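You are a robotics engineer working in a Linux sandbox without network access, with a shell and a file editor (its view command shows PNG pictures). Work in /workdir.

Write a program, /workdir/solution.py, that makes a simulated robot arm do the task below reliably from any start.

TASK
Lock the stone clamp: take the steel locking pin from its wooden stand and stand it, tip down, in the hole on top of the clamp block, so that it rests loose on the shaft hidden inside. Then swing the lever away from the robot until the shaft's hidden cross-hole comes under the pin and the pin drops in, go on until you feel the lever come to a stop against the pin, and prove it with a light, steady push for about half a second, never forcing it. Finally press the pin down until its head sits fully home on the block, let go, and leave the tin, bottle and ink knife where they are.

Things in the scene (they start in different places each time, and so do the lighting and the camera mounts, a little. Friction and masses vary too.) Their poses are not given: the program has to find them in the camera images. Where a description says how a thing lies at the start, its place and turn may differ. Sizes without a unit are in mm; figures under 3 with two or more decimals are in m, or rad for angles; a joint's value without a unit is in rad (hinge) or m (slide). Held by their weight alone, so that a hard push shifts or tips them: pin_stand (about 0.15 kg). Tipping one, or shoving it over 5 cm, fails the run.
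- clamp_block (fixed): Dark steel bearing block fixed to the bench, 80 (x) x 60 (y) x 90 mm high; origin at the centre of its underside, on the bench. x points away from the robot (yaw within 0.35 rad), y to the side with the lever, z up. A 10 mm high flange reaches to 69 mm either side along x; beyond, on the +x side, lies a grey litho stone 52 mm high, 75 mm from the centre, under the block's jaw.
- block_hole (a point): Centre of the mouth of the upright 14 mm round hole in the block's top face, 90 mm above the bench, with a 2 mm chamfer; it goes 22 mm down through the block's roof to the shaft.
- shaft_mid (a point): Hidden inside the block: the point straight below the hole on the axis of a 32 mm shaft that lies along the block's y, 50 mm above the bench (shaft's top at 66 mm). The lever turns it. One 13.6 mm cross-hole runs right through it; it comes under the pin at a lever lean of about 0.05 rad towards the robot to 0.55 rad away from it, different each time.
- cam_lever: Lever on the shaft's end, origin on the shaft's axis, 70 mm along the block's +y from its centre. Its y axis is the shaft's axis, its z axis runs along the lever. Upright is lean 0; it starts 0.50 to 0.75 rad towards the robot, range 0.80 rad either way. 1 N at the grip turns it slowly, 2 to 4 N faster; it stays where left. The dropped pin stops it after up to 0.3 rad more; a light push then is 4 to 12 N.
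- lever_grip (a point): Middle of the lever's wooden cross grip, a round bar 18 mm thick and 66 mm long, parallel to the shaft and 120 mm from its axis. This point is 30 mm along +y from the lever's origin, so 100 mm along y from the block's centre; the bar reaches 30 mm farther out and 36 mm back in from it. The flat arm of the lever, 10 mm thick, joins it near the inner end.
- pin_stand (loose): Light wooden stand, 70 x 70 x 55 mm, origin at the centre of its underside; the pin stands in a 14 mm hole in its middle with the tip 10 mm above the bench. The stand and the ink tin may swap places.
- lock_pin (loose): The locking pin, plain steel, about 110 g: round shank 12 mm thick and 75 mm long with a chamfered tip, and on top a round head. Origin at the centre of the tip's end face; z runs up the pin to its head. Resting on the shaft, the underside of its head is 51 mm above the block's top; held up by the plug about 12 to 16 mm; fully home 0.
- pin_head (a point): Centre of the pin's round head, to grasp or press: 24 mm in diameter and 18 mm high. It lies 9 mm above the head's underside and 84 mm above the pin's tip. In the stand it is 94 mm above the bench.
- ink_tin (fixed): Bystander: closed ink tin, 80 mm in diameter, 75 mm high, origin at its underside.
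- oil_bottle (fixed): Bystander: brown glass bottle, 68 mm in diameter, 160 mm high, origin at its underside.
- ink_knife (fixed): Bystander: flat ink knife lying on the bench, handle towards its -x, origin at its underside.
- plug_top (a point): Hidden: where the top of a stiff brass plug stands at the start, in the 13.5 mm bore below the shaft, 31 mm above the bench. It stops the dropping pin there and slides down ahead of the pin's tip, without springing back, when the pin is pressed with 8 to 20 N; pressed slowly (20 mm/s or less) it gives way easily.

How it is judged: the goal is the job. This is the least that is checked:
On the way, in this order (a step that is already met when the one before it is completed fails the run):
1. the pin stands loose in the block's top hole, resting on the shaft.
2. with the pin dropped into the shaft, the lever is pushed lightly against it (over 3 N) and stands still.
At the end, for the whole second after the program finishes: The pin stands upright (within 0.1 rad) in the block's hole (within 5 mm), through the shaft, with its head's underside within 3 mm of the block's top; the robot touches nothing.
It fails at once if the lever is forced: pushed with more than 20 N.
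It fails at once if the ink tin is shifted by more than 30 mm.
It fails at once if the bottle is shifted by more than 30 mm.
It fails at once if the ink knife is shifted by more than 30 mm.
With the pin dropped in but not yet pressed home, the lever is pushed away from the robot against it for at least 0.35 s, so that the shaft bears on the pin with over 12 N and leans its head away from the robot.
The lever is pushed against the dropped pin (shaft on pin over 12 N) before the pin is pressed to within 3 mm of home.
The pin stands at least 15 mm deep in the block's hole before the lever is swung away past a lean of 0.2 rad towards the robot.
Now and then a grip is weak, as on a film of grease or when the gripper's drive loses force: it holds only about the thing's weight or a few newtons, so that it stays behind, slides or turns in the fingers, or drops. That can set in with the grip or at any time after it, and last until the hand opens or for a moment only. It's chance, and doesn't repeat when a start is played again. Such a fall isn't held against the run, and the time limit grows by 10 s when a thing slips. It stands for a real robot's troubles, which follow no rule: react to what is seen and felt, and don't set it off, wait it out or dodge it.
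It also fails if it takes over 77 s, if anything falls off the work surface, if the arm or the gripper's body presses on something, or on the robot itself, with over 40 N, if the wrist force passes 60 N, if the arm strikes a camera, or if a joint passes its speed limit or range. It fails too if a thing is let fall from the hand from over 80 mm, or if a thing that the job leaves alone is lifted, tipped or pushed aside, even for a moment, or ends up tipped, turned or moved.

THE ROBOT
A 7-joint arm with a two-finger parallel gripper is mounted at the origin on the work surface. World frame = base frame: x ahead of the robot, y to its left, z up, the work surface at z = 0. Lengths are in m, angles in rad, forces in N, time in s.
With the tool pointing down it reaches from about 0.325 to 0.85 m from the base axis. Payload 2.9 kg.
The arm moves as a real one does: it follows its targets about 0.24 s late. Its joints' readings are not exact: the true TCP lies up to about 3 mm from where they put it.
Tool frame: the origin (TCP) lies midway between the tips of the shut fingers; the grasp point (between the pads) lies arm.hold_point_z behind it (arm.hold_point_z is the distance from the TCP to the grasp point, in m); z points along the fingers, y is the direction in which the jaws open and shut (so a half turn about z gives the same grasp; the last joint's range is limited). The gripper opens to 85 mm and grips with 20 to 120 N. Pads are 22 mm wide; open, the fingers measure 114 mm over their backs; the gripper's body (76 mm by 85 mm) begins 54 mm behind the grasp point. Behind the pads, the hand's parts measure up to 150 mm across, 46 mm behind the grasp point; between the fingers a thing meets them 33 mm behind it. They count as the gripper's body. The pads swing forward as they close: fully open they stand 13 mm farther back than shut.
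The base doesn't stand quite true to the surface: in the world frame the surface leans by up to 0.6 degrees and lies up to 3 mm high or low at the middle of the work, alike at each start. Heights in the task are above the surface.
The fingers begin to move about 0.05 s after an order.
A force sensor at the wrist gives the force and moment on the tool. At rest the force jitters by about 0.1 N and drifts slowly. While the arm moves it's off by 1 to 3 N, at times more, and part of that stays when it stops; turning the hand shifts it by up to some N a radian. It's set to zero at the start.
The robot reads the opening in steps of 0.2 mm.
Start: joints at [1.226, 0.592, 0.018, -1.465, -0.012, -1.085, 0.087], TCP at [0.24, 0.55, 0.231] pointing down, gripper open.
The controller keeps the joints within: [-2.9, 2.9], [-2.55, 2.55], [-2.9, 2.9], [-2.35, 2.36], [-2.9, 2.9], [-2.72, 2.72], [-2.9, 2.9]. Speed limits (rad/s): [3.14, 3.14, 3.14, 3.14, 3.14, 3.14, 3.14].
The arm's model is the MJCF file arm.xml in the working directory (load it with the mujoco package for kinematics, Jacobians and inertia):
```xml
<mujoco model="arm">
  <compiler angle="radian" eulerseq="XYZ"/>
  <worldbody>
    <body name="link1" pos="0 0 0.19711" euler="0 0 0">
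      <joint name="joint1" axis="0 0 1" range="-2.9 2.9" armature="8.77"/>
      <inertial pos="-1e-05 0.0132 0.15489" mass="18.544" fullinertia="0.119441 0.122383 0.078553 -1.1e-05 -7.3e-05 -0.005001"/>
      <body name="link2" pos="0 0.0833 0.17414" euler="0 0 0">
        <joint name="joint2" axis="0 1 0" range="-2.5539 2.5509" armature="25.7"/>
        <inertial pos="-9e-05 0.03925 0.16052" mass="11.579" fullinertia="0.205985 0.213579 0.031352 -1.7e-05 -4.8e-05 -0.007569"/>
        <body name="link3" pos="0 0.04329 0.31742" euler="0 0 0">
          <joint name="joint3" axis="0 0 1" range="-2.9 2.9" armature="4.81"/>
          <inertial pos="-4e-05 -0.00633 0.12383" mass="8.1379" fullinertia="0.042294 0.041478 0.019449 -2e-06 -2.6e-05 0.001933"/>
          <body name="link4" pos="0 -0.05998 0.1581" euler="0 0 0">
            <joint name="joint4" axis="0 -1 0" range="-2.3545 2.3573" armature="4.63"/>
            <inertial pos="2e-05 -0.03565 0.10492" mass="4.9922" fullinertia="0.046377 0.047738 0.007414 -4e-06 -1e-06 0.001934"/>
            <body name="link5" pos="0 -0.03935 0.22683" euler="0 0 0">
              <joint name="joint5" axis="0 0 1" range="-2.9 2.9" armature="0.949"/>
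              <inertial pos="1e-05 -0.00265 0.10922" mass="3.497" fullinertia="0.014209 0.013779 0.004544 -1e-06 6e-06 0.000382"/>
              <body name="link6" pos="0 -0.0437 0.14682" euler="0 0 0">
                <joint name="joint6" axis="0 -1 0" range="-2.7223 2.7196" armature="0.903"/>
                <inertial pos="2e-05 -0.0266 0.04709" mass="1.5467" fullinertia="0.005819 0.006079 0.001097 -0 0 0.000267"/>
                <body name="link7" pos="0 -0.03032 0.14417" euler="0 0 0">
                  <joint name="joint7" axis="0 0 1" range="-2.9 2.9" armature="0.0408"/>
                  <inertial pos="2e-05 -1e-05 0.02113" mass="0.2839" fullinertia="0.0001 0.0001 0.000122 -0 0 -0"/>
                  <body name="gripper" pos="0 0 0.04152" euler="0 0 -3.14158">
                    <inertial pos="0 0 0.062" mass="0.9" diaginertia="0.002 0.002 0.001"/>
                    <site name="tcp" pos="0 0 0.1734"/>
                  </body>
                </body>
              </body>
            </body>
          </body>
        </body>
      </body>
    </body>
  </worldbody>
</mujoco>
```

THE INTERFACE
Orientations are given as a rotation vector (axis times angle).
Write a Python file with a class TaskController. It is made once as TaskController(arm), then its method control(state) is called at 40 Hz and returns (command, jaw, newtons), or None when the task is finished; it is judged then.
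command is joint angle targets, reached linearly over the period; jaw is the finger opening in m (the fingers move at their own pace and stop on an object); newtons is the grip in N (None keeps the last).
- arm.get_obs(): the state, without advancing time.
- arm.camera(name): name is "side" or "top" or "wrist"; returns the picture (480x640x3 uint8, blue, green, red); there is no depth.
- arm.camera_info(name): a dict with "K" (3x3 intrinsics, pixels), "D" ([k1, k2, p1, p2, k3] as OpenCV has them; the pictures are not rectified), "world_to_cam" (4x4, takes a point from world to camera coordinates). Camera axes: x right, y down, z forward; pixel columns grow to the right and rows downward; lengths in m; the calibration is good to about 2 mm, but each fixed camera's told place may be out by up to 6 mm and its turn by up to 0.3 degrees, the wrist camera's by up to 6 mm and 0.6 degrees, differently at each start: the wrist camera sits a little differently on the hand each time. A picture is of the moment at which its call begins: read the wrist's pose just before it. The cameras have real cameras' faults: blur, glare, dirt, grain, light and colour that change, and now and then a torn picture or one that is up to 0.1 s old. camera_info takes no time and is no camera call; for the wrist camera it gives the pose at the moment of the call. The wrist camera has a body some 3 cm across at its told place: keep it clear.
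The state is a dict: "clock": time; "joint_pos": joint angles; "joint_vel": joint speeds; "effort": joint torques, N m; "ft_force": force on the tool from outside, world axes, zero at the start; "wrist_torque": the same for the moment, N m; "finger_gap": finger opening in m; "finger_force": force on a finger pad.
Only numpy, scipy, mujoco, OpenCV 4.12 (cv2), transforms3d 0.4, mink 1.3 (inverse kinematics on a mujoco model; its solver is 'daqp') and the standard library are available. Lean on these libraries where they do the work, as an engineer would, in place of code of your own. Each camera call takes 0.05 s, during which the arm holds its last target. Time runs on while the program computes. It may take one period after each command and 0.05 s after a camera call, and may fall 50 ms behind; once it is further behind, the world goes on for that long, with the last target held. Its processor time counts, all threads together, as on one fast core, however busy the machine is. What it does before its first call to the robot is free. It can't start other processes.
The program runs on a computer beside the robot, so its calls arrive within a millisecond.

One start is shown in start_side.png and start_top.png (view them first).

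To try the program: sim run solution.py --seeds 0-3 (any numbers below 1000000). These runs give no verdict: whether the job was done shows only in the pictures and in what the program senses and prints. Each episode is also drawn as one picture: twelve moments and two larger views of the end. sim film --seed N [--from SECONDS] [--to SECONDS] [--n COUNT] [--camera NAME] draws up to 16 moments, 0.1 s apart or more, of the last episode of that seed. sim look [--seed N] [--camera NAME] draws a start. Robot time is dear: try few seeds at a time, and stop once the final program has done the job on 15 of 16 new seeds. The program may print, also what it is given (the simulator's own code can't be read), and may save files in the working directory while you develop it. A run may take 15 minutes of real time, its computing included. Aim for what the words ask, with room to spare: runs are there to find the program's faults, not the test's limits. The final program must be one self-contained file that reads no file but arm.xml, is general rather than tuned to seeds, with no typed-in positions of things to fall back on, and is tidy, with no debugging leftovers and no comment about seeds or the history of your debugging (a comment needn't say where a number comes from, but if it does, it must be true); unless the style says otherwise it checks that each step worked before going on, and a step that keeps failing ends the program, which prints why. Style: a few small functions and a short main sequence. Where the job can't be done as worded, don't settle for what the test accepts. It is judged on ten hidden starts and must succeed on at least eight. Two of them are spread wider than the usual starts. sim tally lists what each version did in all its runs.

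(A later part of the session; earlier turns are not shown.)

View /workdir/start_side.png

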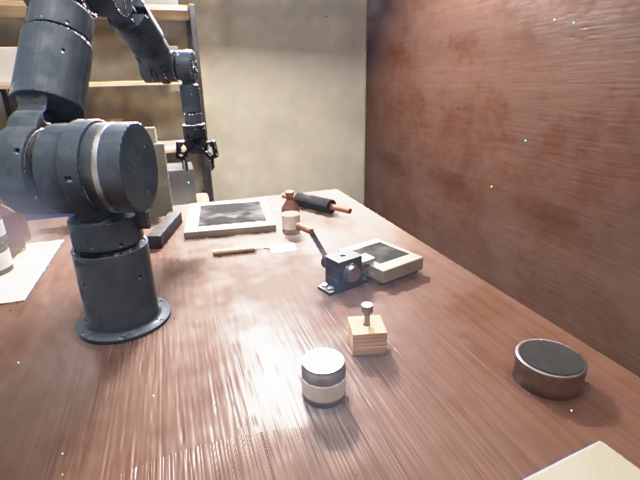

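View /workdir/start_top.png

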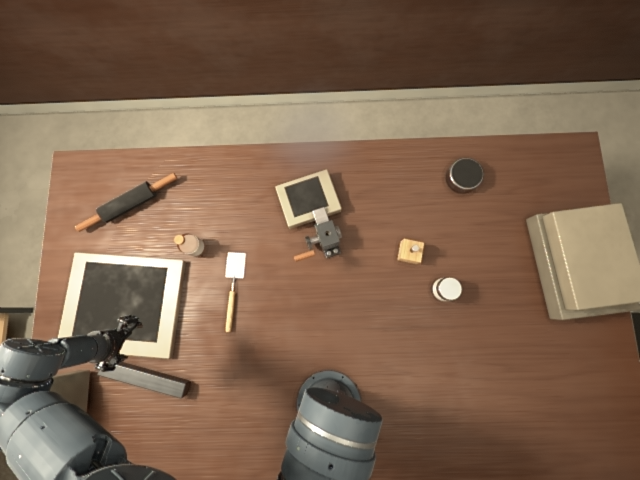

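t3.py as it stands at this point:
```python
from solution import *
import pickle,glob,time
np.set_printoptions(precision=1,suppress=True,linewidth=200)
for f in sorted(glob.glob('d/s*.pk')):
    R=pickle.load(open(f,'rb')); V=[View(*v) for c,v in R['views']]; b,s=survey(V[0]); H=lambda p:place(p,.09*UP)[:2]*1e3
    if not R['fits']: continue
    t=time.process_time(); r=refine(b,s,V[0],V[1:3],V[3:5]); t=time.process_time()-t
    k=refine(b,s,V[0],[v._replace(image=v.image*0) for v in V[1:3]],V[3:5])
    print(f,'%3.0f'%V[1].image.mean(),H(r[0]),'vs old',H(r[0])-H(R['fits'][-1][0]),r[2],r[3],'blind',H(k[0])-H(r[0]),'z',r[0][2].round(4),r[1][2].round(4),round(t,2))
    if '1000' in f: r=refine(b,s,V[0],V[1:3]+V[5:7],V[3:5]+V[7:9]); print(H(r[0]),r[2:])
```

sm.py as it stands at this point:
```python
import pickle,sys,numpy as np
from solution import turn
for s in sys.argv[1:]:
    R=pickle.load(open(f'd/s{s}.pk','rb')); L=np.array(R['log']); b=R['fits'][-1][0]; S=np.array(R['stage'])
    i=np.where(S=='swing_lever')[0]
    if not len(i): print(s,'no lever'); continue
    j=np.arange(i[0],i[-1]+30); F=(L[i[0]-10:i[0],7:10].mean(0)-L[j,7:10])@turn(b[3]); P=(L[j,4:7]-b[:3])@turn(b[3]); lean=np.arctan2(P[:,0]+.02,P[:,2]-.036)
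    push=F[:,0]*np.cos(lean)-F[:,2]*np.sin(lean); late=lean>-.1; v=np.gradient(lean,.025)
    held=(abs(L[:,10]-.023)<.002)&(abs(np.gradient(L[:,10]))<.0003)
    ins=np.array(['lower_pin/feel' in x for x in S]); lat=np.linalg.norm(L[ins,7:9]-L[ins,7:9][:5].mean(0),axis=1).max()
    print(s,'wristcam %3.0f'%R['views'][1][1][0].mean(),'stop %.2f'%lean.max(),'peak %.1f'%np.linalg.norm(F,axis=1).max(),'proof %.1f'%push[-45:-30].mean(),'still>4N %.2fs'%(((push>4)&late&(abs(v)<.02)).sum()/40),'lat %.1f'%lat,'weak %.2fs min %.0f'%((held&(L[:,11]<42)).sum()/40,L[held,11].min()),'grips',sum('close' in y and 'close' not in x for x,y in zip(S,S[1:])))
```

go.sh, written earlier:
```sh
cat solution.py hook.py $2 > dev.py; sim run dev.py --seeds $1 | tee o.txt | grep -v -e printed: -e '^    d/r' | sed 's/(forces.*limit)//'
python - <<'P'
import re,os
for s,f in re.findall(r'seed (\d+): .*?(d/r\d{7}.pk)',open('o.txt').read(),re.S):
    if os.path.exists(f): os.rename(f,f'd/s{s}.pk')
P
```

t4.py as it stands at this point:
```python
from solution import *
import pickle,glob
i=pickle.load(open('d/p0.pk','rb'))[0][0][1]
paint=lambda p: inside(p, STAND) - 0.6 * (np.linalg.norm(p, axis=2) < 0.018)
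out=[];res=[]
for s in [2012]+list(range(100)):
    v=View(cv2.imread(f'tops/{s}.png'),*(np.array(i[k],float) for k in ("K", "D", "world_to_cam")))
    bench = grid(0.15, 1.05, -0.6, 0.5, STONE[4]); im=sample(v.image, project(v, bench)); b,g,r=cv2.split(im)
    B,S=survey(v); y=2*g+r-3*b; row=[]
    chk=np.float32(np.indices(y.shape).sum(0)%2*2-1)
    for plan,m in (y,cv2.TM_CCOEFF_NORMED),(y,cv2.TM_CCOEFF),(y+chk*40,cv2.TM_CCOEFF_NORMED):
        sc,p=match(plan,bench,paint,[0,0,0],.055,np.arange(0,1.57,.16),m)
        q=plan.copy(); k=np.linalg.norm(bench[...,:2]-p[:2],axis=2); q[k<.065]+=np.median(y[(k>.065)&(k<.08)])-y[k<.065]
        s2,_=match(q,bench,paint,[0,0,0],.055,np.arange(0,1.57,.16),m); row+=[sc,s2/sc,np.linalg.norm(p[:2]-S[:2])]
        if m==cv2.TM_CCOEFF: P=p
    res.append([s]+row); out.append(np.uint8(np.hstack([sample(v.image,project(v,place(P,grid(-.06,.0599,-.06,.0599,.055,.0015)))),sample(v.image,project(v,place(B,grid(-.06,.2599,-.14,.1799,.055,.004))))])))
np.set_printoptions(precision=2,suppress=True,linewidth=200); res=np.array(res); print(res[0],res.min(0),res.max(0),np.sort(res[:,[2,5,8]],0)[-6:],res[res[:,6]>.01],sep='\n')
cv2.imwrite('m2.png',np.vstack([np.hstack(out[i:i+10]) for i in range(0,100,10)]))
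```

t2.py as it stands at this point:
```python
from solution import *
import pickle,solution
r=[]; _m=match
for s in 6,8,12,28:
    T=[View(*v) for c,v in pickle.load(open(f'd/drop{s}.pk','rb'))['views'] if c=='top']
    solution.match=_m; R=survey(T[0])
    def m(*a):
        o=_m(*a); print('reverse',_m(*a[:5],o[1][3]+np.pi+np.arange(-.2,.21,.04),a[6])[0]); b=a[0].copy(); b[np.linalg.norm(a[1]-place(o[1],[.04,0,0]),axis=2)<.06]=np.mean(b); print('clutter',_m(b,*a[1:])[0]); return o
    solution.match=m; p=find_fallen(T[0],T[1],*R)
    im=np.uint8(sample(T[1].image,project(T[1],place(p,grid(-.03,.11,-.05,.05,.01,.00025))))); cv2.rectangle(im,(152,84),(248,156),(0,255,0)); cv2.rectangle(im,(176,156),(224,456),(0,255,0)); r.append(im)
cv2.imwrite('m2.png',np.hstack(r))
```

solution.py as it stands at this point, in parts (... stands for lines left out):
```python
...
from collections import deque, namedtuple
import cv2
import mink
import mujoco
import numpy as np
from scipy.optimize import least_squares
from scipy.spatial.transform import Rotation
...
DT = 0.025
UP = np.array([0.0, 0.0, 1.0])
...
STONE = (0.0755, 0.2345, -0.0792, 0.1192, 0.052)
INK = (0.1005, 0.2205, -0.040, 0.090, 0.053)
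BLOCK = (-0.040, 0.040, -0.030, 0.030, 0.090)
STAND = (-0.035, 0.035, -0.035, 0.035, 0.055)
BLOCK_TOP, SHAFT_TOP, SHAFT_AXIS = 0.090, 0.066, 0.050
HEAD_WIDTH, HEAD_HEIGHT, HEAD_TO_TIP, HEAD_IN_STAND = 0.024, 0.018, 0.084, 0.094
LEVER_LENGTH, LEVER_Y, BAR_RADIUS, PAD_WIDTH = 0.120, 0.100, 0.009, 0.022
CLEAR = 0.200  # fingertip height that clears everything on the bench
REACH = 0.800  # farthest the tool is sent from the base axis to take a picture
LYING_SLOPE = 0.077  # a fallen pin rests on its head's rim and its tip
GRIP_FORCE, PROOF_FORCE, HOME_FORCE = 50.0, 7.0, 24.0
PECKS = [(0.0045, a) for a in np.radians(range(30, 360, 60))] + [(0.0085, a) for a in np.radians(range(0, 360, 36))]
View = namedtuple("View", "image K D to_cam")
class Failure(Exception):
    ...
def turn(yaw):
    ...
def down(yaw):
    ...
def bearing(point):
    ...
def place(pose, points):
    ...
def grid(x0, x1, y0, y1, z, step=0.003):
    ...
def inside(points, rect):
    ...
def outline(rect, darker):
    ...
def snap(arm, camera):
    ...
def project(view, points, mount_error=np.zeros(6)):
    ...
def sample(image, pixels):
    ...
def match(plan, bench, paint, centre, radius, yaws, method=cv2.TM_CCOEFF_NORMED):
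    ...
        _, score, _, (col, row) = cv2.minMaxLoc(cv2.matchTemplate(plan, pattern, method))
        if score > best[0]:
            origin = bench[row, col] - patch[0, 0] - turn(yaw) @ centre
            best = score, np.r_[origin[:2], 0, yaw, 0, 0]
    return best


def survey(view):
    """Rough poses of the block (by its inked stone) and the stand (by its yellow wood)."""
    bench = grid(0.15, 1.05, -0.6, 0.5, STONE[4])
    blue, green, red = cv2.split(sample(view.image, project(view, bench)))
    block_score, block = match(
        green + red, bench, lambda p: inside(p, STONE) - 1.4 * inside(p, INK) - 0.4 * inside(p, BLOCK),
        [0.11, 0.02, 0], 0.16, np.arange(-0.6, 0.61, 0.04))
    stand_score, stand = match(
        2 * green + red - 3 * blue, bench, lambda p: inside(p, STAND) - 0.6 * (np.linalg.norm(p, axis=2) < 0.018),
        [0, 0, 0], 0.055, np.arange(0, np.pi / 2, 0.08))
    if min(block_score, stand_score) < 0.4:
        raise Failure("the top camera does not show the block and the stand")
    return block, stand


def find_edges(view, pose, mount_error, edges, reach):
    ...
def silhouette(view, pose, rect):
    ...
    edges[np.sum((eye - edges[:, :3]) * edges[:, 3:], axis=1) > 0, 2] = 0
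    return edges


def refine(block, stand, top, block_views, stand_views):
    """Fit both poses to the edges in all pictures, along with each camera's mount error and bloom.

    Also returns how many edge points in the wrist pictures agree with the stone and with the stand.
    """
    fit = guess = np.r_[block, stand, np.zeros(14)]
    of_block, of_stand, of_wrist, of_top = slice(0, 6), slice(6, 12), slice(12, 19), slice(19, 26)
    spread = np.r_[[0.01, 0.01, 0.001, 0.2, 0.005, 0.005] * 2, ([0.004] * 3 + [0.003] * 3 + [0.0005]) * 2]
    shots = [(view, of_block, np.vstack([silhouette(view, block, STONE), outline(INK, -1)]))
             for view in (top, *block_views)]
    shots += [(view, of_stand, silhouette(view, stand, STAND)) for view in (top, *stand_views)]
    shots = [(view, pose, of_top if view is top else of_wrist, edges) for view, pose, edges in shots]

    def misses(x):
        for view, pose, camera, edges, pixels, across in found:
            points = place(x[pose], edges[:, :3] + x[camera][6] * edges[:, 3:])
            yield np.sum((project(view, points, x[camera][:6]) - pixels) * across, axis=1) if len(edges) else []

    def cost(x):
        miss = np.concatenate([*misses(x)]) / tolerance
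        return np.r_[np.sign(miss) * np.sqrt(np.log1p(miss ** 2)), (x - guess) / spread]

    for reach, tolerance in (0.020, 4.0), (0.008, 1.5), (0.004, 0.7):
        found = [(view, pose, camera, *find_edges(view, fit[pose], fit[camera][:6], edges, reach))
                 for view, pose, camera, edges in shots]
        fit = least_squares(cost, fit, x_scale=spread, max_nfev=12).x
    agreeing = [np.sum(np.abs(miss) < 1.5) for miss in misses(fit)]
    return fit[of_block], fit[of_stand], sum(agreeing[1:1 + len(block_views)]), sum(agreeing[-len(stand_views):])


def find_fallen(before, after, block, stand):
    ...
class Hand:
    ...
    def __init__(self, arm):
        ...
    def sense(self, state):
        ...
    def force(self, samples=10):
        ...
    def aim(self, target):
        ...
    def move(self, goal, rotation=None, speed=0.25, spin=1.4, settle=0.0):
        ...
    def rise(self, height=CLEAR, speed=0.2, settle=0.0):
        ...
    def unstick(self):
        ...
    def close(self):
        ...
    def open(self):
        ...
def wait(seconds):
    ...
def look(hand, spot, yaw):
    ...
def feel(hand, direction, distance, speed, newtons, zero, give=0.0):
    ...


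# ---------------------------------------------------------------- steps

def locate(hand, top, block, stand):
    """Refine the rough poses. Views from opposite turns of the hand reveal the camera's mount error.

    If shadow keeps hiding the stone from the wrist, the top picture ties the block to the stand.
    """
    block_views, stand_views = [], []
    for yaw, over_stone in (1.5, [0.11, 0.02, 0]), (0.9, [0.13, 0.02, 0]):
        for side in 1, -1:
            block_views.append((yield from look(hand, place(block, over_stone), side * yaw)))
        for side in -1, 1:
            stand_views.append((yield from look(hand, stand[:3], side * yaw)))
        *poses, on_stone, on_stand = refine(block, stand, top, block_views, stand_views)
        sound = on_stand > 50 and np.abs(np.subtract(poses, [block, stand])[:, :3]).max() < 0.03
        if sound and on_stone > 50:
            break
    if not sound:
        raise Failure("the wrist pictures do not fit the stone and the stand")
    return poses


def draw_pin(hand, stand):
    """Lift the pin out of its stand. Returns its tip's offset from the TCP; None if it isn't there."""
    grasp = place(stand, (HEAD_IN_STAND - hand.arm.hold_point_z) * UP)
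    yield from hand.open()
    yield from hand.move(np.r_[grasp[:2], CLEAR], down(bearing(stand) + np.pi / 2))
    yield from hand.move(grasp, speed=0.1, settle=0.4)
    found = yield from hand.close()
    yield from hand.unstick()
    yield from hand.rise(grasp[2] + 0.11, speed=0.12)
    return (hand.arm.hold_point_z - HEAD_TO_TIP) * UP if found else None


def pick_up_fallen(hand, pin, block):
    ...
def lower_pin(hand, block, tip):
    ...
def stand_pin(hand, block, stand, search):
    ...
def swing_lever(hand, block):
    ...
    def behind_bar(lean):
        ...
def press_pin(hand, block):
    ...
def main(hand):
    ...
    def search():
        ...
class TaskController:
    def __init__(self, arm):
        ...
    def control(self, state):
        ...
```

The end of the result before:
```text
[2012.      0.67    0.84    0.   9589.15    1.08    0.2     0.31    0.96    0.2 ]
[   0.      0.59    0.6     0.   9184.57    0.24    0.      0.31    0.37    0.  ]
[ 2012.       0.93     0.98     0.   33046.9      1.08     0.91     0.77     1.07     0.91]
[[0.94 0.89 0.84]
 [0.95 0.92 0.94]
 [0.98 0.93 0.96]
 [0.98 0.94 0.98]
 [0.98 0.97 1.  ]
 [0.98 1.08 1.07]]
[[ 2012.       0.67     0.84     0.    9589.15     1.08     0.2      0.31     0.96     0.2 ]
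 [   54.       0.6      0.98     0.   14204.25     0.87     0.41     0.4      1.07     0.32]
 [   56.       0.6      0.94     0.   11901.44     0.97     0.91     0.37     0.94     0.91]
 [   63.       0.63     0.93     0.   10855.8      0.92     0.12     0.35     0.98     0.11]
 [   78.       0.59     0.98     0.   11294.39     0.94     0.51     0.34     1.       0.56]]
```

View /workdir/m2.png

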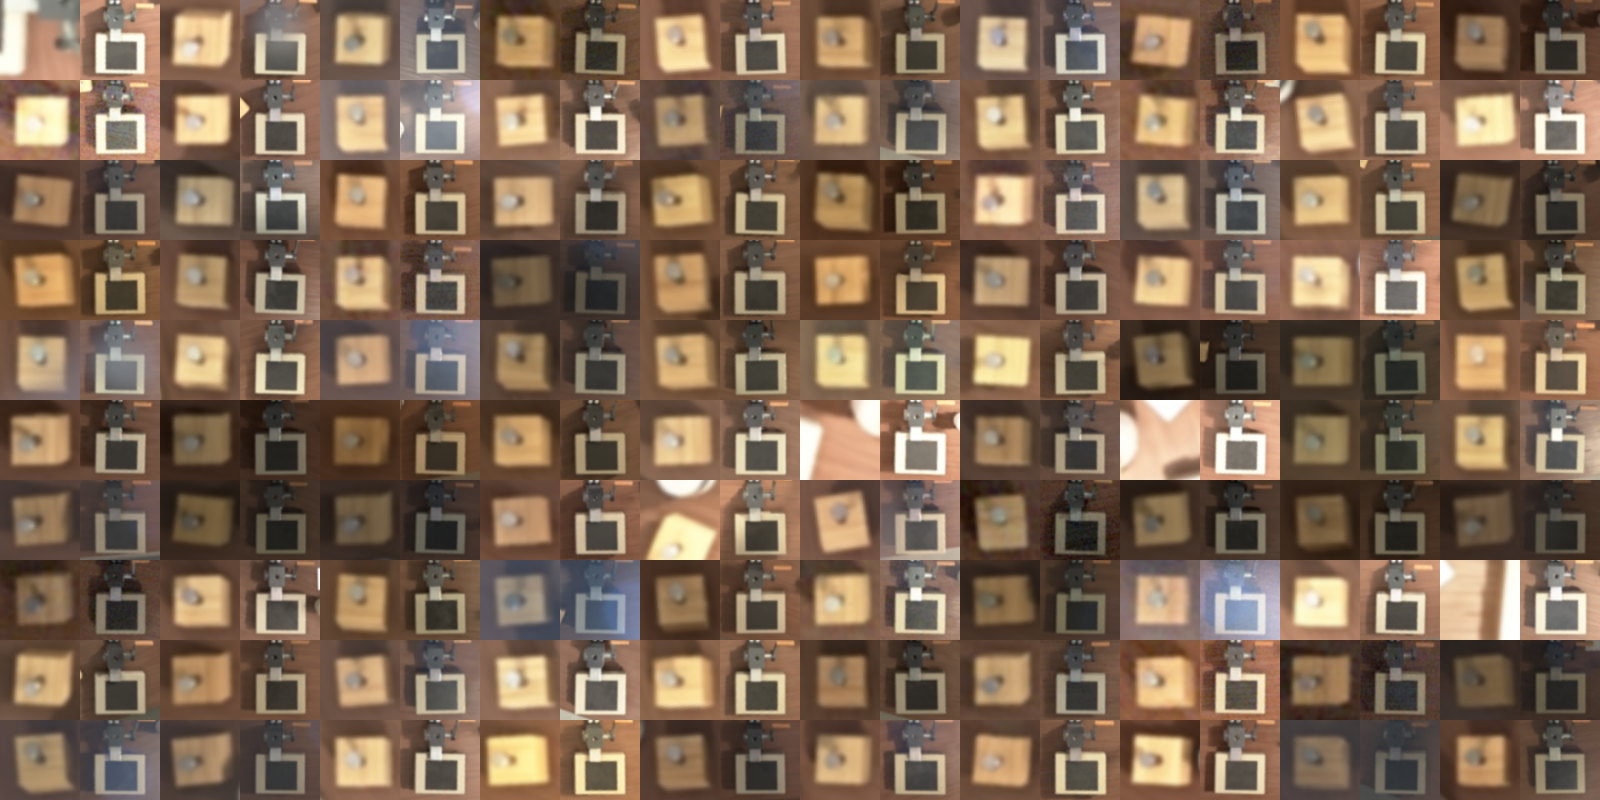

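```bash
cd /workdir; cat > t4.py <<'E'
from solution import *
import pickle,glob
i=pickle.load(open('d/p0.pk','rb'))[0][0][1]
patch=grid(-.055,.055,-.055,.055,0); bench = grid(0.15, 1.05, -0.6, 0.5, STONE[4])
def maps(plan,h):
    return np.array([cv2.matchTemplate(plan,cv2.GaussianBlur(np.float32(inside(patch@turn(y),STAND)-h*(np.linalg.norm(patch,axis=2)<.018)),(0,0),1),cv2.TM_CCOEFF_NORMED) for y in np.arange(0,1.57,.08)])
out=[];res=[]
for s in [2012]+list(range(100)):
    v=View(cv2.imread(f'tops/{s}.png'),*(np.array(i[k],float) for k in ("K", "D", "world_to_cam")))
    b,g,r=cv2.split(sample(v.image, project(v, bench))); row=[]
    G,Y,G3,Y3=maps(g,.6),maps(g-b,.6),maps(g,.4),maps(g-b,.4)
    for k,M in enumerate([(G+Y)/2,(G3+Y3)/2,Y,G,np.minimum(G,Y)]):
        m=M.max(0); ij=np.unravel_index(m.argmax(),m.shape); p=bench[ij]-patch[0,0]; sc=m.max(); m=m.copy(); cv2.circle(m,ij[::-1],15,-1,-1)
        if k==0: P=np.r_[p[:2],0,.08*M[:,ij[0],ij[1]].argmax(),0,0]
        row+=[sc,m.max()/sc,np.linalg.norm(p[:2]-P[:2])]
    res.append([s]+row); out.append(np.uint8(sample(v.image,project(v,place(P,grid(-.06,.0599,-.06,.0599,.055,.0015))))))
np.set_printoptions(precision=2,suppress=True,linewidth=200); res=np.array(res); print(res.min(0),res.max(0),res[np.argsort(-res[:,2])[:8]],sep='\n')
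cv2.imwrite('m2.png',np.vstack([np.hstack(out[i:i+20]) for i in range(0,100,20)]))
E
python t4.py
```

View /workdir/m2.png

```text
[0.   0.57 0.54 0.   0.58 0.55 0.   0.64 0.6  0.   0.83 0.82 0.   0.54 0.53 0.  ]
[2012.      0.94    0.95    0.      0.95    0.97    0.      0.93    0.97    0.5     0.95    0.99    0.49    0.93    0.96    0.41]
[[  56.      0.57    0.95    0.      0.58    0.95    0.      0.64    0.96    0.5     0.86    0.95    0.01    0.54    0.94    0.41]
 [  32.      0.85    0.94    0.      0.87    0.97    0.      0.83    0.97    0.      0.86    0.92    0.      0.83    0.96    0.  ]
 [2012.      0.58    0.94    0.      0.58    0.96    0.      0.64    0.91    0.2     0.9     0.9     0.49    0.58    0.9     0.  ]
 [  60.      0.88    0.93    0.      0.89    0.96    0.      0.86    0.93    0.      0.89    0.95    0.      0.86    0.93    0.  ]
 [  47.      0.86    0.93    0.      0.88    0.95    0.      0.84    0.96    0.      0.88    0.95    0.      0.84    0.95    0.  ]
 [  89.      0.85    0.93    0.      0.86    0.96    0.      0.84    0.95    0.      0.87    0.94    0.      0.84    0.93    0.  ]
 [  24.      0.86    0.91    0.      0.87    0.94    0.      0.84    0.92    0.      0.88    0.91    0.      0.84    0.92    0.  ]
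 [  75.      0.88    0.9     0.      0.89    0.93    0.      0.86    0.91    0.      0.9     0.89    0.      0.86    0.91    0.  ]]
```

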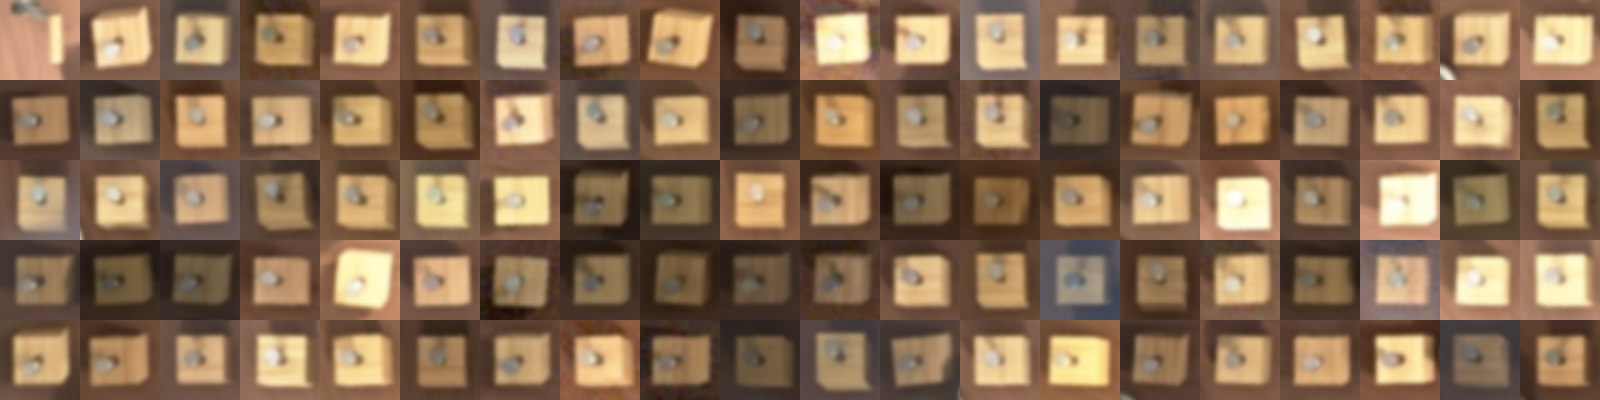

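```bash
cd /workdir; python - <<'E'
s=open('t4.py').read()
a=s.index("    G,Y,G3"); b=s.index("        m=M.max")
s=s[:a]+'''    G=maps(g,.6); n=len(patch)//2; crop=lambda x:cv2.blur(x,(21,21))[n:n+G.shape[1],n:n+G.shape[2]]
    c1=crop((g-b)/(g+10)); c2=crop((r-b)/(r+10)); Y=np.clip(maps(2*g+r-3*b,.6),0,1); G3=maps(g,.4)
    for k,M in enumerate([G+c1,G+.5*c1,G+.5*c2,G+.3*Y,G3+c1,G+.5*c1+.2*Y]):
'''+s[b:]
open('t4.py','w').write(s)
E
python t4.py
```

View /workdir/m2.png

```text
[0.   0.97 0.68 0.   0.91 0.75 0.   0.92 0.69 0.   0.86 0.66 0.   0.99 0.7  0.   0.91 0.63 0.  ]
[2012.      1.27    0.89    0.      1.1     0.91    0.      1.17    0.94    0.      1.23    0.95    0.      1.29    0.9     0.      1.29    0.89    0.  ]
[[  87.      1.11    0.89    0.      0.98    0.91    0.      1.06    0.91    0.      1.1     0.86    0.      1.13    0.9     0.      1.15    0.86    0.  ]
 [  56.      0.97    0.88    0.      0.91    0.89    0.      0.92    0.94    0.      0.86    0.95    0.      0.99    0.88    0.      0.91    0.89    0.  ]
 [  89.      1.09    0.84    0.      0.98    0.89    0.      1.03    0.85    0.      1.12    0.91    0.      1.1     0.86    0.      1.14    0.87    0.  ]
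 [  68.      1.09    0.84    0.      0.99    0.88    0.      1.05    0.84    0.      1.13    0.8     0.      1.11    0.86    0.      1.15    0.79    0.  ]
 [  86.      1.15    0.84    0.      1.03    0.85    0.      1.09    0.85    0.      1.12    0.74    0.      1.17    0.85    0.      1.17    0.76    0.  ]
 [  63.      1.07    0.83    0.      0.97    0.86    0.      0.99    0.87    0.      0.96    0.84    0.      1.09    0.85    0.      1.03    0.82    0.  ]
 [2012.      1.02    0.83    0.      0.96    0.86    0.      0.96    0.86    0.      0.9     0.9     0.      1.04    0.84    0.      0.96    0.86    0.  ]
 [  29.      1.23    0.83    0.      1.05    0.87    0.      1.13    0.84    0.      1.14    0.91    0.      1.25    0.84    0.      1.22    0.86    0.  ]]
```

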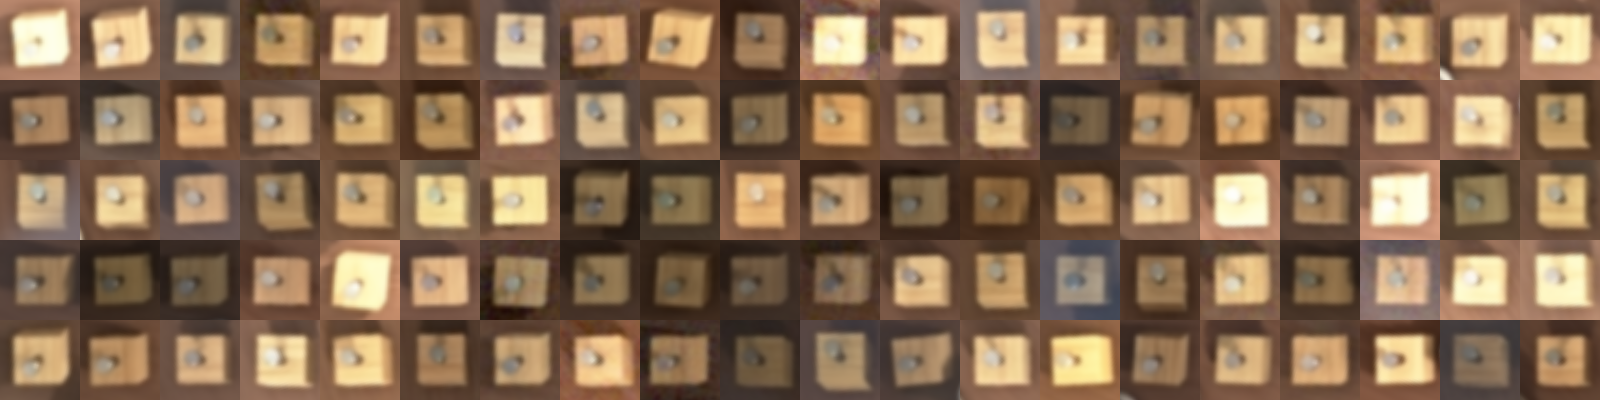

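```bash
cd /workdir; python - <<'E'
s=open('solution.py').read()
def rep(a,b):
    global s
    assert s.count(a)==1,a
    s=s.replace(a,b)
a=s.index("def match"); b=s.index("def survey")
s=s[:a]+'''def match(plan, bench, paint, centre, radius, yaws, method=cv2.TM_CCOEFF_NORMED, bonus=0):
    """Best (score, pose) of a painted pattern in a plan view of the bench."""
    patch = grid(-radius, radius, -radius, radius, 0, step=bench[1, 0, 0] - bench[0, 0, 0])
    half, best = len(patch) // 2, (-1, None)
    for yaw in yaws:
        pattern = cv2.GaussianBlur(np.float32(paint(patch @ turn(yaw) + centre)), (0, 0), 1)
        scores = np.pad(cv2.matchTemplate(plan, pattern, method), (half, len(patch) - 1 - half)) + bonus
        _, score, _, (col, row) = cv2.minMaxLoc(scores)
        if score > best[0]:
            origin = bench[row, col] - patch[half, half] - turn(yaw) @ centre
            best = score, np.r_[origin[:2], 0, yaw, 0, 0]
    return best


'''+s[b:]
rep("2 * green + red - 3 * blue, bench,","green, bench,")
rep("np.arange(0, np.pi / 2, 0.08))","np.arange(0, np.pi / 2, 0.08), bonus=cv2.blur((green - blue) / (green + 10), (21, 21)))")
rep("(by its yellow wood)","(a bright, yellowish square)")
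a=s.index("    If shadow keeps"); b=s.index("def draw_pin")
s=s[:a]+'''    If the stone is too dark for the wrist camera, the top picture ties the block to the stand.
    """
    stone = place(block, [0.11, 0.02, 0])
    for yaw in 1.5, 0.9:
        views = []
        for spot, side in (stone, 1), (stone, -1), (stand[:3], -1), (stand[:3], 1):
            views.append((yield from look(hand, spot, side * yaw)))
        *poses, agreeing = refine(block, stand, top, views[:2], views[2:])
        if agreeing > 50 and np.abs(np.subtract(poses, [block, stand])[:, :3]).max() < 0.03:
            return poses
    raise Failure("the wrist pictures do not fit the stone and the stand")


'''+s[b:]
rep("agree with the stone and with the stand.","agree with the stand's pose.")
rep("sum(agreeing[1:1 + len(block_views)]), ","")
open('solution.py','w').write(s)
E
sed -i "s/r\[2\],r\[3\]/r[2]/" hook.py t3.py; sed -i "/'1000' in f/d" t3.py; echo "    print('      junk',refine(b,s+[.09,0,0,0,0,0],V[0],V[1:3],V[3:5])[2])" >> t3.py; python t3.py | paste - -; awk 'length>120' solution.py
```

```text
d/s1.pk   0 [588.4 198.6] vs old [ 0.3 -0.1] 115 blind [2.8 5.3] z -0.0 0.0001 1.45	      junk 29
d/s1000.pk   0 [446.4  53.9] vs old [0.9 1. ] 88 blind [0.5 0.9] z 0.0001 -0.0005 1.07	      junk 18
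d/s1001.pk   7 [536.  -85.6] vs old [0.1 0. ] 128 blind [2.4 0.3] z -0.0014 0.0011 1.27	      junk 31
d/s1002.pk 111 [579.8 -48.5] vs old [ 0.1 -0.2] 128 blind [ 1.5 -0.2] z -0.0008 0.0016 1.37	      junk 40
d/s1003.pk 127 [645.7 -56.5] vs old [0.  0.2] 128 blind [0.1 1. ] z -0.0009 0.0008 1.5	      junk 41
d/s1004.pk 147 [490.4  -5.2] vs old [0.1 0.1] 128 blind [-0.5 -0.4] z -0.0009 0.001 1.2	      junk 71
d/s1005.pk  61 [538.3 164.7] vs old [0.  0.1] 128 blind [1.3 0.5] z -0.0009 0.0012 1.31	      junk 32
d/s1006.pk  83 [546.3  17.8] vs old [ 0.1 -0.4] 128 blind [1.1 1.3] z -0.0009 0.001 1.24	      junk 43
d/s1007.pk  79 [601.6 204.5] vs old [0. 0.] 128 blind [3.4 3. ] z -0.0002 0.0007 1.28	      junk 34
d/s12.pk   1 [456.9 160.9] vs old [-0.  -0.4] 120 blind [4.  3.6] z -0.0003 0.0005 1.57	      junk 16
d/s14.pk  94 [684.9   2.3] vs old [ 0.2 -0.1] 128 blind [-0.8  3.6] z -0.0009 0.0014 1.22	      junk 36
d/s2000.pk  73 [605.2 -11.8] vs old [0. 0.] 128 blind [4.7 3.8] z -0.0005 0.0013 1.2	      junk 31
d/s2001.pk   0 [624.2  90.3] vs old [-0. -0.] 112 blind [0.4 0.8] z -0.0008 0.001 1.47	      junk 0
d/s2002.pk 104 [609.8  17.9] vs old [0.  0.1] 128 blind [0.  1.5] z -0.0006 0.0007 1.33	      junk 40
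d/s2003.pk  37 [604.3 129.4] vs old [-0.  0.] 128 blind [3.1 0.8] z -0.0004 0.0001 1.25	      junk 43
d/s2004.pk   2 [523.7 149.6] vs old [-0.  0.] 99 blind [2.3 2.9] z -0.0015 0.0018 1.75	      junk 9
d/s2005.pk   1 [608.7 154.4] vs old [-0.  0.] 120 blind [0.3 0.4] z -0.0018 0.0019 1.58	      junk 9
d/s2006.pk 106 [511.7 131.5] vs old [-0.  -0.1] 128 blind [4.1 0.5] z -0.0006 0.0006 1.21	      junk 36
d/s2007.pk 107 [496.8  55.8] vs old [-0. -0.] 128 blind [1.7 1.1] z -0.0011 0.001 1.19	      junk 29
d/s2015.pk   0 [674.2  -8. ] vs old [ 0.8 -1. ] 92 blind [4.7 1.9] z 0.001 -0.0001 1.49	      junk 13
d/s22.pk   0 [639.   78.4] vs old [ 3.2 -2.8] 76 blind [ 5.7 -2.3] z -0.0006 0.0003 0.45	      junk 15
d/s28.pk  68 [577.7 196. ] vs old [-0.  -0.2] 128 blind [1.6 3.7] z -0.0005 0.0006 1.41	      junk 47
d/s4.pk 108 [534.3 157.1] vs old [-0.1  0. ] 128 blind [0.1 2.8] z -0.0012 0.0007 1.66	      junk 35
d/s5.pk   1 [510.6  42.3] vs old [-0.2 -0.2] 120 blind [ 1.8 -0.2] z -0.0009 0.0005 1.66	      junk 8
d/s6.pk 109 [553.3  46.6] vs old [ 0.1 -0.2] 128 blind [1.8 0.1] z -0.0006 0.0014 1.22	      junk 29
d/s7.pk  46 [616.1  20.6] vs old [0.1 0.1] 128 blind [1.6 0.2] z -0.0002 0.0003 1.14	      junk 51
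d/s8.pk  85 [602.2 190.2] vs old [ 0.2 -0.2] 128 blind [5.8 0.7] z -0.0002 0.0008 1.27	      junk 24
```

```bash
cd /workdir; sed -i 's/if agreeing > 50/if agreeing > 60/' solution.py; md5sum solution.py; bash go.sh 2012,2015 | grep -v drawn; python sm.py 2012 2015
```

```text
09578b4d2b6b284b5b3ae7cc7d1aaca2  solution.py
seed 2012: ran (51.08 s, 0.41 s of it while the program computed)
  peaks : {'wrist_N': 29.42, 'joint_speed': 0.76}
    fit [ 562.5  129.1   -0.8 -148.9   11.2    6.2] [ 651.5 -254.2    1.6] 128
    touch t=24.2 z=135.2 
    touch t=44.6 z=109.8 
    touch t=48.7 z=91.7 
    The clamp is locked.
seed 2015: ran (52.96 s, 0.48 s of it while the program computed)
  peaks : {'wrist_N': 27.78, 'joint_speed': 0.77}
    fit [674.   -5.5   0.6 324.5   1.5  -1.8] [ 549.4 -279.1   -0. ] 100
    touch t=24.8 z=133.5 
    touch t=46.1 z=109.2 
    touch t=50.5 z=91.0 
    The clamp is locked.
2 run
2012 wristcam  89 stop 0.40 peak 7.4 proof 6.8 still>4N 0.60s lat 0.8 weak 0.00s min 49 grips 1
2015 wristcam   0 stop 0.48 peak 7.3 proof 7.0 still>4N 0.57s lat 4.3 weak 0.00s min 49 grips 1
```

```bash
cd /workdir; for r in 3000-3007 3008-3015; do bash go.sh $r | grep -v drawn; done; python sm.py $(seq 3000 3015); md5sum solution.py; python - <<'E'
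import cv2,glob,numpy as np
I=[cv2.resize(cv2.imread(glob.glob(f'pics/film_*_{s}.png')[0])[675:,:600],(400,300)) for s in range(3000,3016)]
cv2.imwrite('m.png',np.vstack([np.hstack(I[i:i+4]) for i in range(0,16,4)]))
E
```

View /workdir/m.png

```text
seed 3000: ran (50.55 s, 0.4 s of it while the program computed)
  peaks : {'wrist_N': 28.05, 'joint_speed': 0.79}
    fit [ 646.1   26.4   -0.8 -208.6   10.2    0.8] [ 349.6 -274.4    0.6] 127
    touch t=25.4 z=134.5 
    touch t=43.8 z=109.4 
    touch t=48.1 z=91.2 
    The clamp is locked.
seed 3001: ran (52.21 s, 0.46 s of it while the program computed)
  peaks : {'wrist_N': 31.27, 'joint_speed': 0.77}
    fit [536.   14.7  -1.1 152.9   6.5   8.9] [ 586.3 -231.8    1.7] 118
    touch t=23.5 z=134.7 
    touch t=45.7 z=109.0 
    touch t=49.8 z=90.9 
    The clamp is locked.
seed 3002: ran (47.38 s, 0.41 s of it while the program computed)
  peaks : {'wrist_N': 32.62, 'joint_speed': 0.78}
    fit [439.  105.4  -0.8 -60.5   9.9   8.7] [ 509.4 -237.4    1. ] 128
    touch t=23.6 z=134.3 
    touch t=41.0 z=109.4 
    touch t=44.9 z=91.2 
    The clamp is locked.
seed 3003: ran (49.99 s, 0.37 s of it while the program computed)
  peaks : {'wrist_N': 31.78, 'joint_speed': 0.77}
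    fit [456.4 211.9  -0.3 132.4  10.1   7.2] [ 626.3 -274.     0.7] 128
    touch t=24.6 z=134.9 
    touch t=43.7 z=110.1 
    touch t=47.6 z=91.8 
    The clamp is locked.
seed 3004: ran (47.13 s, 0.33 s of it while the program computed)
  peaks : {'wrist_N': 32.9, 'joint_speed': 0.79}
    fit [487.1  11.3  -1.4  70.1  10.2   2.4] [ 418.  -173.3    1.4] 128
    touch t=23.0 z=134.0 
    touch t=40.7 z=108.9 
    touch t=44.7 z=90.7 
    The clamp is locked.
seed 3005: ran (49.23 s, 0.38 s of it while the program computed)
  peaks : {'wrist_N': 27.79, 'joint_speed': 0.78}
    fit [654.  137.2  -0.2 153.5   7.3   0.4] [ 471.9 -244.3    0.9] 128
    touch t=24.9 z=135.1 
    touch t=42.5 z=110.0 
    touch t=46.8 z=91.8 
    The clamp is locked.
seed 3006: ran (55.73 s, 0.38 s of it while the program computed)
  peaks : {'wrist_N': 28.37, 'joint_speed': 0.77}
    fit [ 612.2   52.2   -0.2 -108.8    9.3    2.6] [ 346.3 -386.7    0.5] 128
    touch t=30.6 z=135.2 
    touch t=49.1 z=109.4 
    touch t=53.3 z=91.3 
    The clamp is locked.
seed 3007: ran (54.52 s, 0.37 s of it while the program computed)
  peaks : {'wrist_N': 31.9, 'joint_speed': 0.77}
    fit [510.9  76.3  -0.7 113.5  10.7   3.3] [ 552.8 -351.6    0.8] 128
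    touch t=24.6 z=134.8 
    touch t=48.1 z=109.3 
    touch t=52.1 z=91.2 
    The clamp is locked.
8 run
seed 3008: ran (52.7 s, 0.38 s of it while the program computed)
  peaks : {'wrist_N': 29.38, 'joint_speed': 0.77}
    fit [590.1 133.3  -1.2 185.4   6.9   3.2] [ 540.8 -248.1    1.4] 128
    touch t=24.2 z=135.2 
    touch t=46.2 z=109.9 
    touch t=50.3 z=91.7 
    The clamp is locked.
seed 3009: ran (48.8 s, 0.42 s of it while the program computed)
  peaks : {'wrist_N': 31.76, 'joint_speed': 0.78}
    fit [ 488.2   99.6   -1.  -327.2    9.9    2.2] [ 557.4 -160.3    0.7] 128
    touch t=23.2 z=134.0 
    touch t=42.4 z=109.5 
    touch t=46.4 z=91.3 
    The clamp is locked.
seed 3010: ran (50.16 s, 0.36 s of it while the program computed)
  peaks : {'wrist_N': 30.93, 'joint_speed': 0.78}
    fit [ 469.3  135.4   -1.  -276.3    9.8    1.7] [ 490.6 -237.6    1.5] 128
    touch t=23.7 z=135.1 
    touch t=43.8 z=109.7 
    touch t=47.7 z=91.5 
    The clamp is locked.
seed 3011: ran (52.58 s, 0.38 s of it while the program computed)
  peaks : {'wrist_N': 29.58, 'joint_speed': 0.77}
    fit [550.5  -4.   -0.5  36.8   8.3   4.2] [ 656.6 -276.1    0.9] 128
    touch t=24.0 z=133.8 
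    touch t=46.1 z=109.0 
    touch t=50.1 z=90.8 
    The clamp is locked.
seed 3012: ran (53.59 s, 0.42 s of it while the program computed)
  peaks : {'wrist_N': 32.39, 'joint_speed': 0.77}
    fit [474.3  96.9  -1.2 -79.8  10.    3.3] [ 696.  -168.5    1.8] 128
    touch t=23.6 z=134.4 
    touch t=47.2 z=109.4 
    touch t=51.1 z=91.2 
    The clamp is locked.
seed 3013: ran (52.81 s, 0.36 s of it while the program computed)
  peaks : {'wrist_N': 29.49, 'joint_speed': 0.77}
    fit [ 564.1   56.7   -0.8 -218.2   11.8    3.6] [ 552.  -274.8    0.9] 128
    touch t=24.0 z=134.4 
    touch t=46.3 z=109.4 
    touch t=50.4 z=91.2 
    The clamp is locked.
seed 3014: ran (53.08 s, 0.47 s of it while the program computed)
  peaks : {'wrist_N': 28.87, 'joint_speed': 0.77}
    fit [615.4 -23.   -1.7 355.3  11.8   7.3] [ 532.9 -332.     1.6] 122
    touch t=24.4 z=135.1 
    touch t=46.4 z=108.9 
    touch t=50.6 z=90.7 
    The clamp is locked.
seed 3015: ran (49.78 s, 0.41 s of it while the program computed)
  peaks : {'wrist_N': 32.67, 'joint_speed': 0.77}
    fit [ 493.2   69.3   -0.3 -109.6    8.2    2.5] [ 501.6 -350.2    1. ] 128
    touch t=24.5 z=135.2 
    touch t=43.4 z=109.3 
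    touch t=47.3 z=91.1 
    The clamp is locked.
8 run
3000 wristcam 107 stop 0.19 peak 7.8 proof 6.8 still>4N 0.60s lat 1.4 weak 0.00s min 49 grips 1
3001 wristcam   1 stop 0.60 peak 7.1 proof 6.8 still>4N 0.57s lat 1.1 weak 0.00s min 49 grips 1
3002 wristcam  99 stop 0.13 peak 8.0 proof 6.9 still>4N 0.62s lat 1.1 weak 0.00s min 49 grips 1
3003 wristcam  45 stop 0.30 peak 7.4 proof 6.6 still>4N 0.68s lat 0.9 weak 0.00s min 49 grips 1
3004 wristcam 113 stop 0.14 peak 7.5 proof 6.4 still>4N 0.68s lat 1.0 weak 0.00s min 49 grips 1
3005 wristcam 116 stop 0.13 peak 7.6 proof 6.4 still>4N 0.60s lat 1.3 weak 0.00s min 49 grips 1
3006 wristcam 109 stop 0.22 peak 7.6 proof 6.6 still>4N 0.68s lat 1.1 weak 0.88s min 4 grips 2
3007 wristcam  46 stop 0.72 peak 6.8 proof 6.5 still>4N 0.62s lat 1.1 weak 0.00s min 49 grips 1
3008 wristcam  78 stop 0.57 peak 7.0 proof 6.7 still>4N 0.62s lat 1.6 weak 0.00s min 49 grips 1
3009 wristcam 138 stop 0.27 peak 7.5 proof 6.7 still>4N 0.68s lat 1.2 weak 0.00s min 47 grips 1
3010 wristcam  80 stop 0.37 peak 7.5 proof 6.7 still>4N 0.65s lat 1.1 weak 0.00s min 49 grips 1
3011 wristcam 108 stop 0.57 peak 7.1 proof 6.8 still>4N 0.60s lat 1.2 weak 0.00s min 49 grips 1
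3012 wristcam 106 stop 0.70 peak 6.8 proof 6.5 still>4N 0.65s lat 1.0 weak 0.00s min 49 grips 1
3013 wristcam 123 stop 0.58 peak 7.1 proof 6.8 still>4N 0.65s lat 0.9 weak 0.00s min 49 grips 1
3014 wristcam   3 stop 0.57 peak 7.3 proof 6.9 still>4N 0.55s lat 1.1 weak 0.00s min 49 grips 1
3015 wristcam  72 stop 0.26 peak 7.6 proof 6.7 still>4N 0.60s lat 2.8 weak 0.00s min 49 grips 1
09578b4d2b6b284b5b3ae7cc7d1aaca2  solution.py
```

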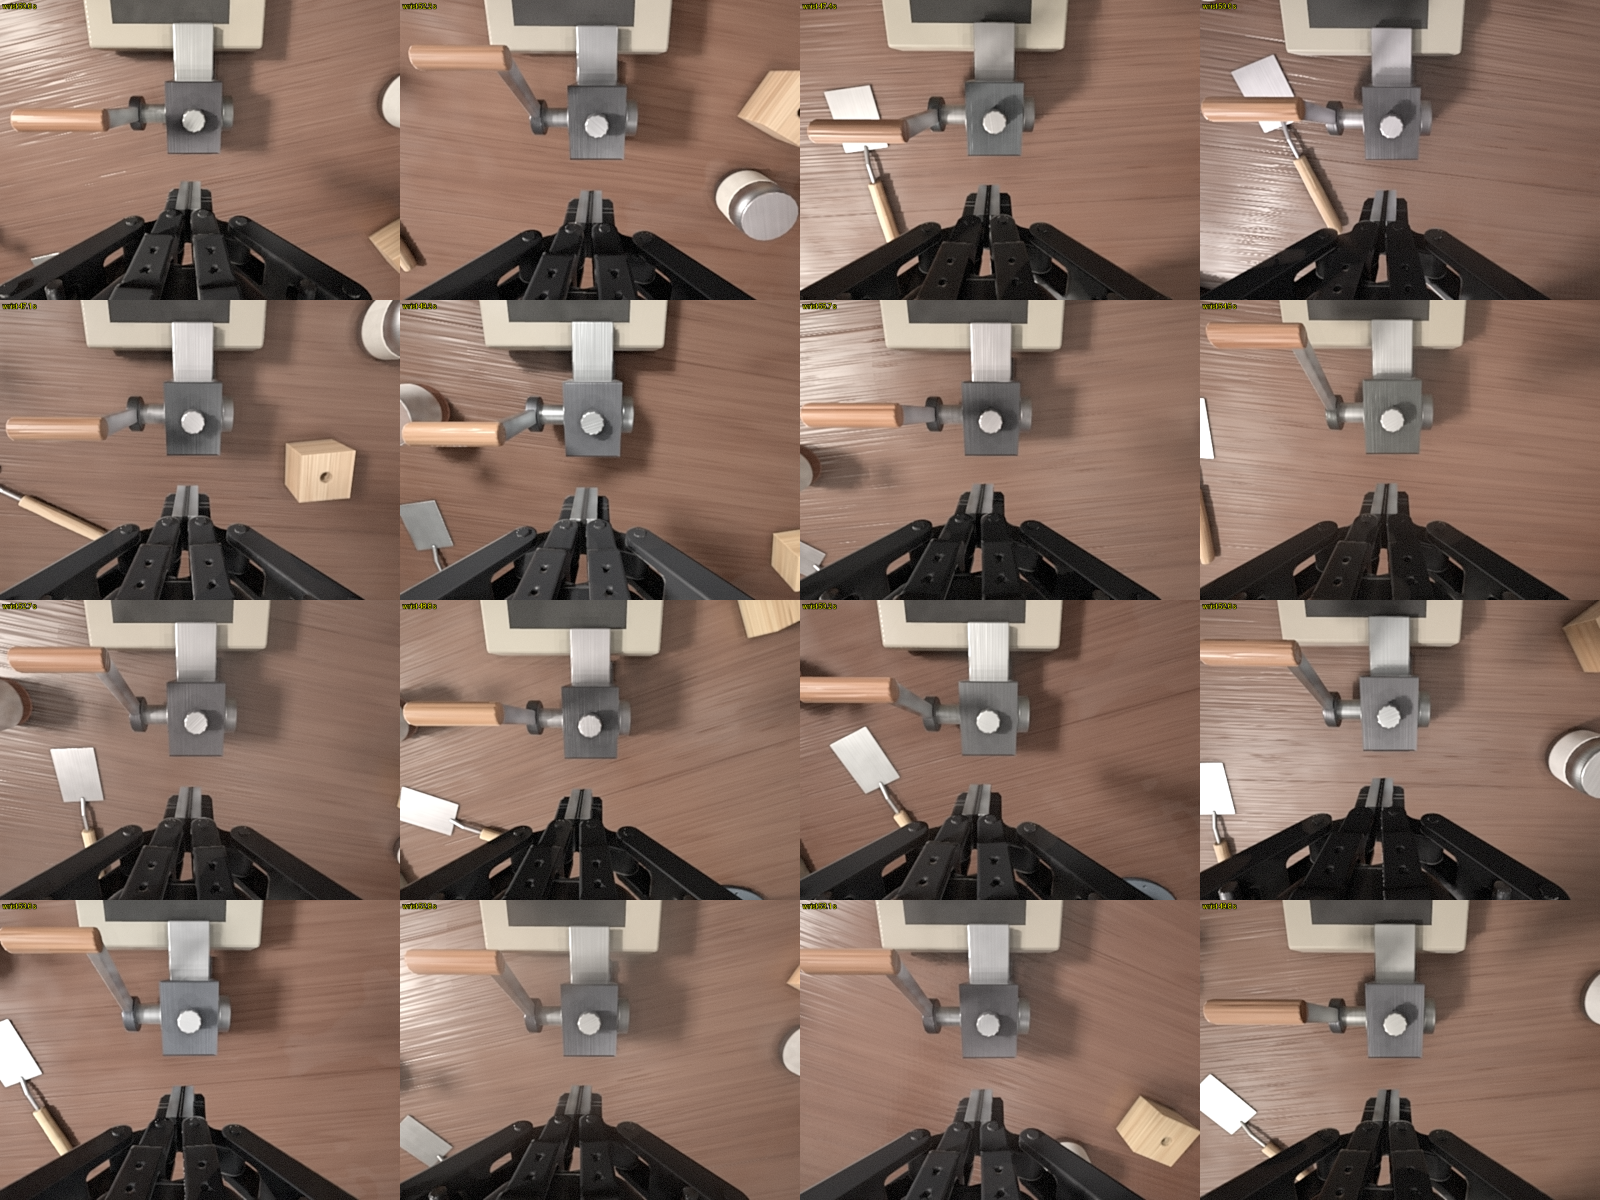

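```bash
cd /workdir; python - <<'E'
from solution import *
import pickle
for s in 6,8,12,28:
    T=[View(*v) for c,v in pickle.load(open(f'd/drop{s}.pk','rb'))['views'] if c=='top']; print(find_fallen(T[0],T[1],*survey(T[0])).round(3))
E
grep -nE "print|pickle|seed|[^.f ]open\(" solution.py; wc -l solution.py; sed -n 1,34p solution.py; sim tally | tail -20
```

```text
[ 0.45  -0.188  0.     0.938  0.     0.   ]
[ 0.441 -0.041  0.    -0.662  0.     0.   ]
[ 0.482  0.008  0.    -0.262  0.     0.   ]
[ 0.472 -0.091  0.     0.538  0.     0.   ]
458:    print("The clamp is locked.")
473:            print("Stopped:", failure)
475 solution.py
"""Lock the stone clamp: pin into the block, lever against the pin, pin pressed home."""
from collections import deque, namedtuple

import cv2
import mink
import mujoco
import numpy as np
from scipy.optimize import least_squares
from scipy.spatial.transform import Rotation

cv2.setNumThreads(1)
DT = 0.025
UP = np.array([0.0, 0.0, 1.0])

# Level rectangles (x0, x1, y0, y1, z) in their object's frame. The stone and its ink patch are
# fixed to the block, and still show when a picture is too dark for the steel.
STONE = (0.0755, 0.2345, -0.0792, 0.1192, 0.052)
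INK = (0.1005, 0.2205, -0.040, 0.090, 0.053)
BLOCK = (-0.040, 0.040, -0.030, 0.030, 0.090)
STAND = (-0.035, 0.035, -0.035, 0.035, 0.055)

BLOCK_TOP, SHAFT_TOP, SHAFT_AXIS = 0.090, 0.066, 0.050
HEAD_WIDTH, HEAD_HEIGHT, HEAD_TO_TIP, HEAD_IN_STAND = 0.024, 0.018, 0.084, 0.094
LEVER_LENGTH, LEVER_Y, BAR_RADIUS, PAD_WIDTH = 0.120, 0.100, 0.009, 0.022
CLEAR = 0.200  # fingertip height that clears everything on the bench
REACH = 0.800  # farthest the tool is sent from the base axis to take a picture
LYING_SLOPE = 0.077  # a fallen pin rests on its head's rim and its tip
GRIP_FORCE, PROOF_FORCE, HOME_FORCE = 50.0, 7.0, 24.0
PECKS = [(0.0045, a) for a in np.radians(range(30, 360, 60))] + [(0.0085, a) for a in np.radians(range(0, 360, 36))]

View = namedtuple("View", "image K D to_cam")


class Failure(Exception):
versions 1-2: 6 runs
version 3, probe.py: 8 runs, on seeds 0-2,4-5,21,23,29; peak wrist force 2 N, highest fall 0 mm, largest shift of a thing to be left alone 0 mm
version 4, dev.py: 2 runs, on seeds 4-5; peak wrist force 47 N, highest fall 16 mm, largest shift of a thing to be left alone 3 mm
version 5, dev.py: 10 runs, on seeds 1,6-9,11-12,14,22,28; peak wrist force 106 N, highest fall 0 mm, largest shift of a thing to be left alone 0 mm
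version 6, dev.py: 4 runs, on seeds 1,14,22,28; peak wrist force 35 N, highest fall 16 mm, largest shift of a thing to be left alone 3 mm
version 7, dev.py: 4 runs, on seeds 6,8,12,28; peak wrist force 65 N, highest fall 47 mm, largest shift of a thing to be left alone 9 mm
version 8, dev.py: 4 runs, on seeds 6,8,12,28; peak wrist force 35 N, highest fall 55 mm, largest shift of a thing to be left alone 2 mm
version 9, dev.py: 2 runs, on seeds 6,12; peak wrist force 36 N, highest fall 55 mm, largest shift of a thing to be left alone 2 mm
version 10, dev.py: 8 runs, on seeds 1000-1007; peak wrist force 39 N, highest fall 15 mm, largest shift of a thing to be left alone 2 mm
version 11, dev.py: 3 runs, on seeds 22,1000,1007; peak wrist force 42 N, highest fall 16 mm, largest shift of a thing to be left alone 3 mm
version 12, dev.py: 9 runs, on seeds 2000-2007,2015; peak wrist force 32 N, highest fall 16 mm, largest shift of a thing to be left alone 2 mm
version 13, solution.py: 8 runs, on seeds 2008-2015; peak wrist force 31 N, highest fall 16 mm, largest shift of a thing to be left alone 3 mm
version 14, dev.py: 18 runs, on seeds 2012,2015,3000-3015; peak wrist force 33 N, highest fall 17 mm, largest shift of a thing to be left alone 2 mm
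The program as it stands hasn't run.
```

```bash
cd /workdir; sim run solution.py --seeds 4000-4003 | grep -v -e printed: -e drawn | sed 's/(forces.*limit)//'; sim tally | tail -2; md5sum solution.py
```

```text
seed 4000: ran (48.28 s, 0.41 s of it while the program computed)
  peaks : {'wrist_N': 30.69, 'joint_speed': 0.77}
    The clamp is locked.
seed 4001: ran (49.75 s, 0.42 s of it while the program computed)
  peaks : {'wrist_N': 28.67, 'joint_speed': 0.77}
    The clamp is locked.
seed 4002: ran (54.78 s, 0.38 s of it while the program computed)
  peaks : {'wrist_N': 27.62, 'joint_speed': 0.78}
    The clamp is locked.
seed 4003: ran (53.84 s, 0.39 s of it while the program computed)
  peaks : {'wrist_N': 33.2, 'joint_speed': 0.78}
    The clamp is locked.
4 run
version 14, dev.py: 18 runs, on seeds 2012,2015,3000-3015; peak wrist force 33 N, highest fall 17 mm, largest shift of a thing to be left alone 2 mm
version 15, solution.py as it stands: 4 runs, on seeds 4000-4003; peak wrist force 33 N, highest fall 16 mm, largest shift of a thing to be left alone 2 mm
09578b4d2b6b284b5b3ae7cc7d1aaca2  solution.py
```

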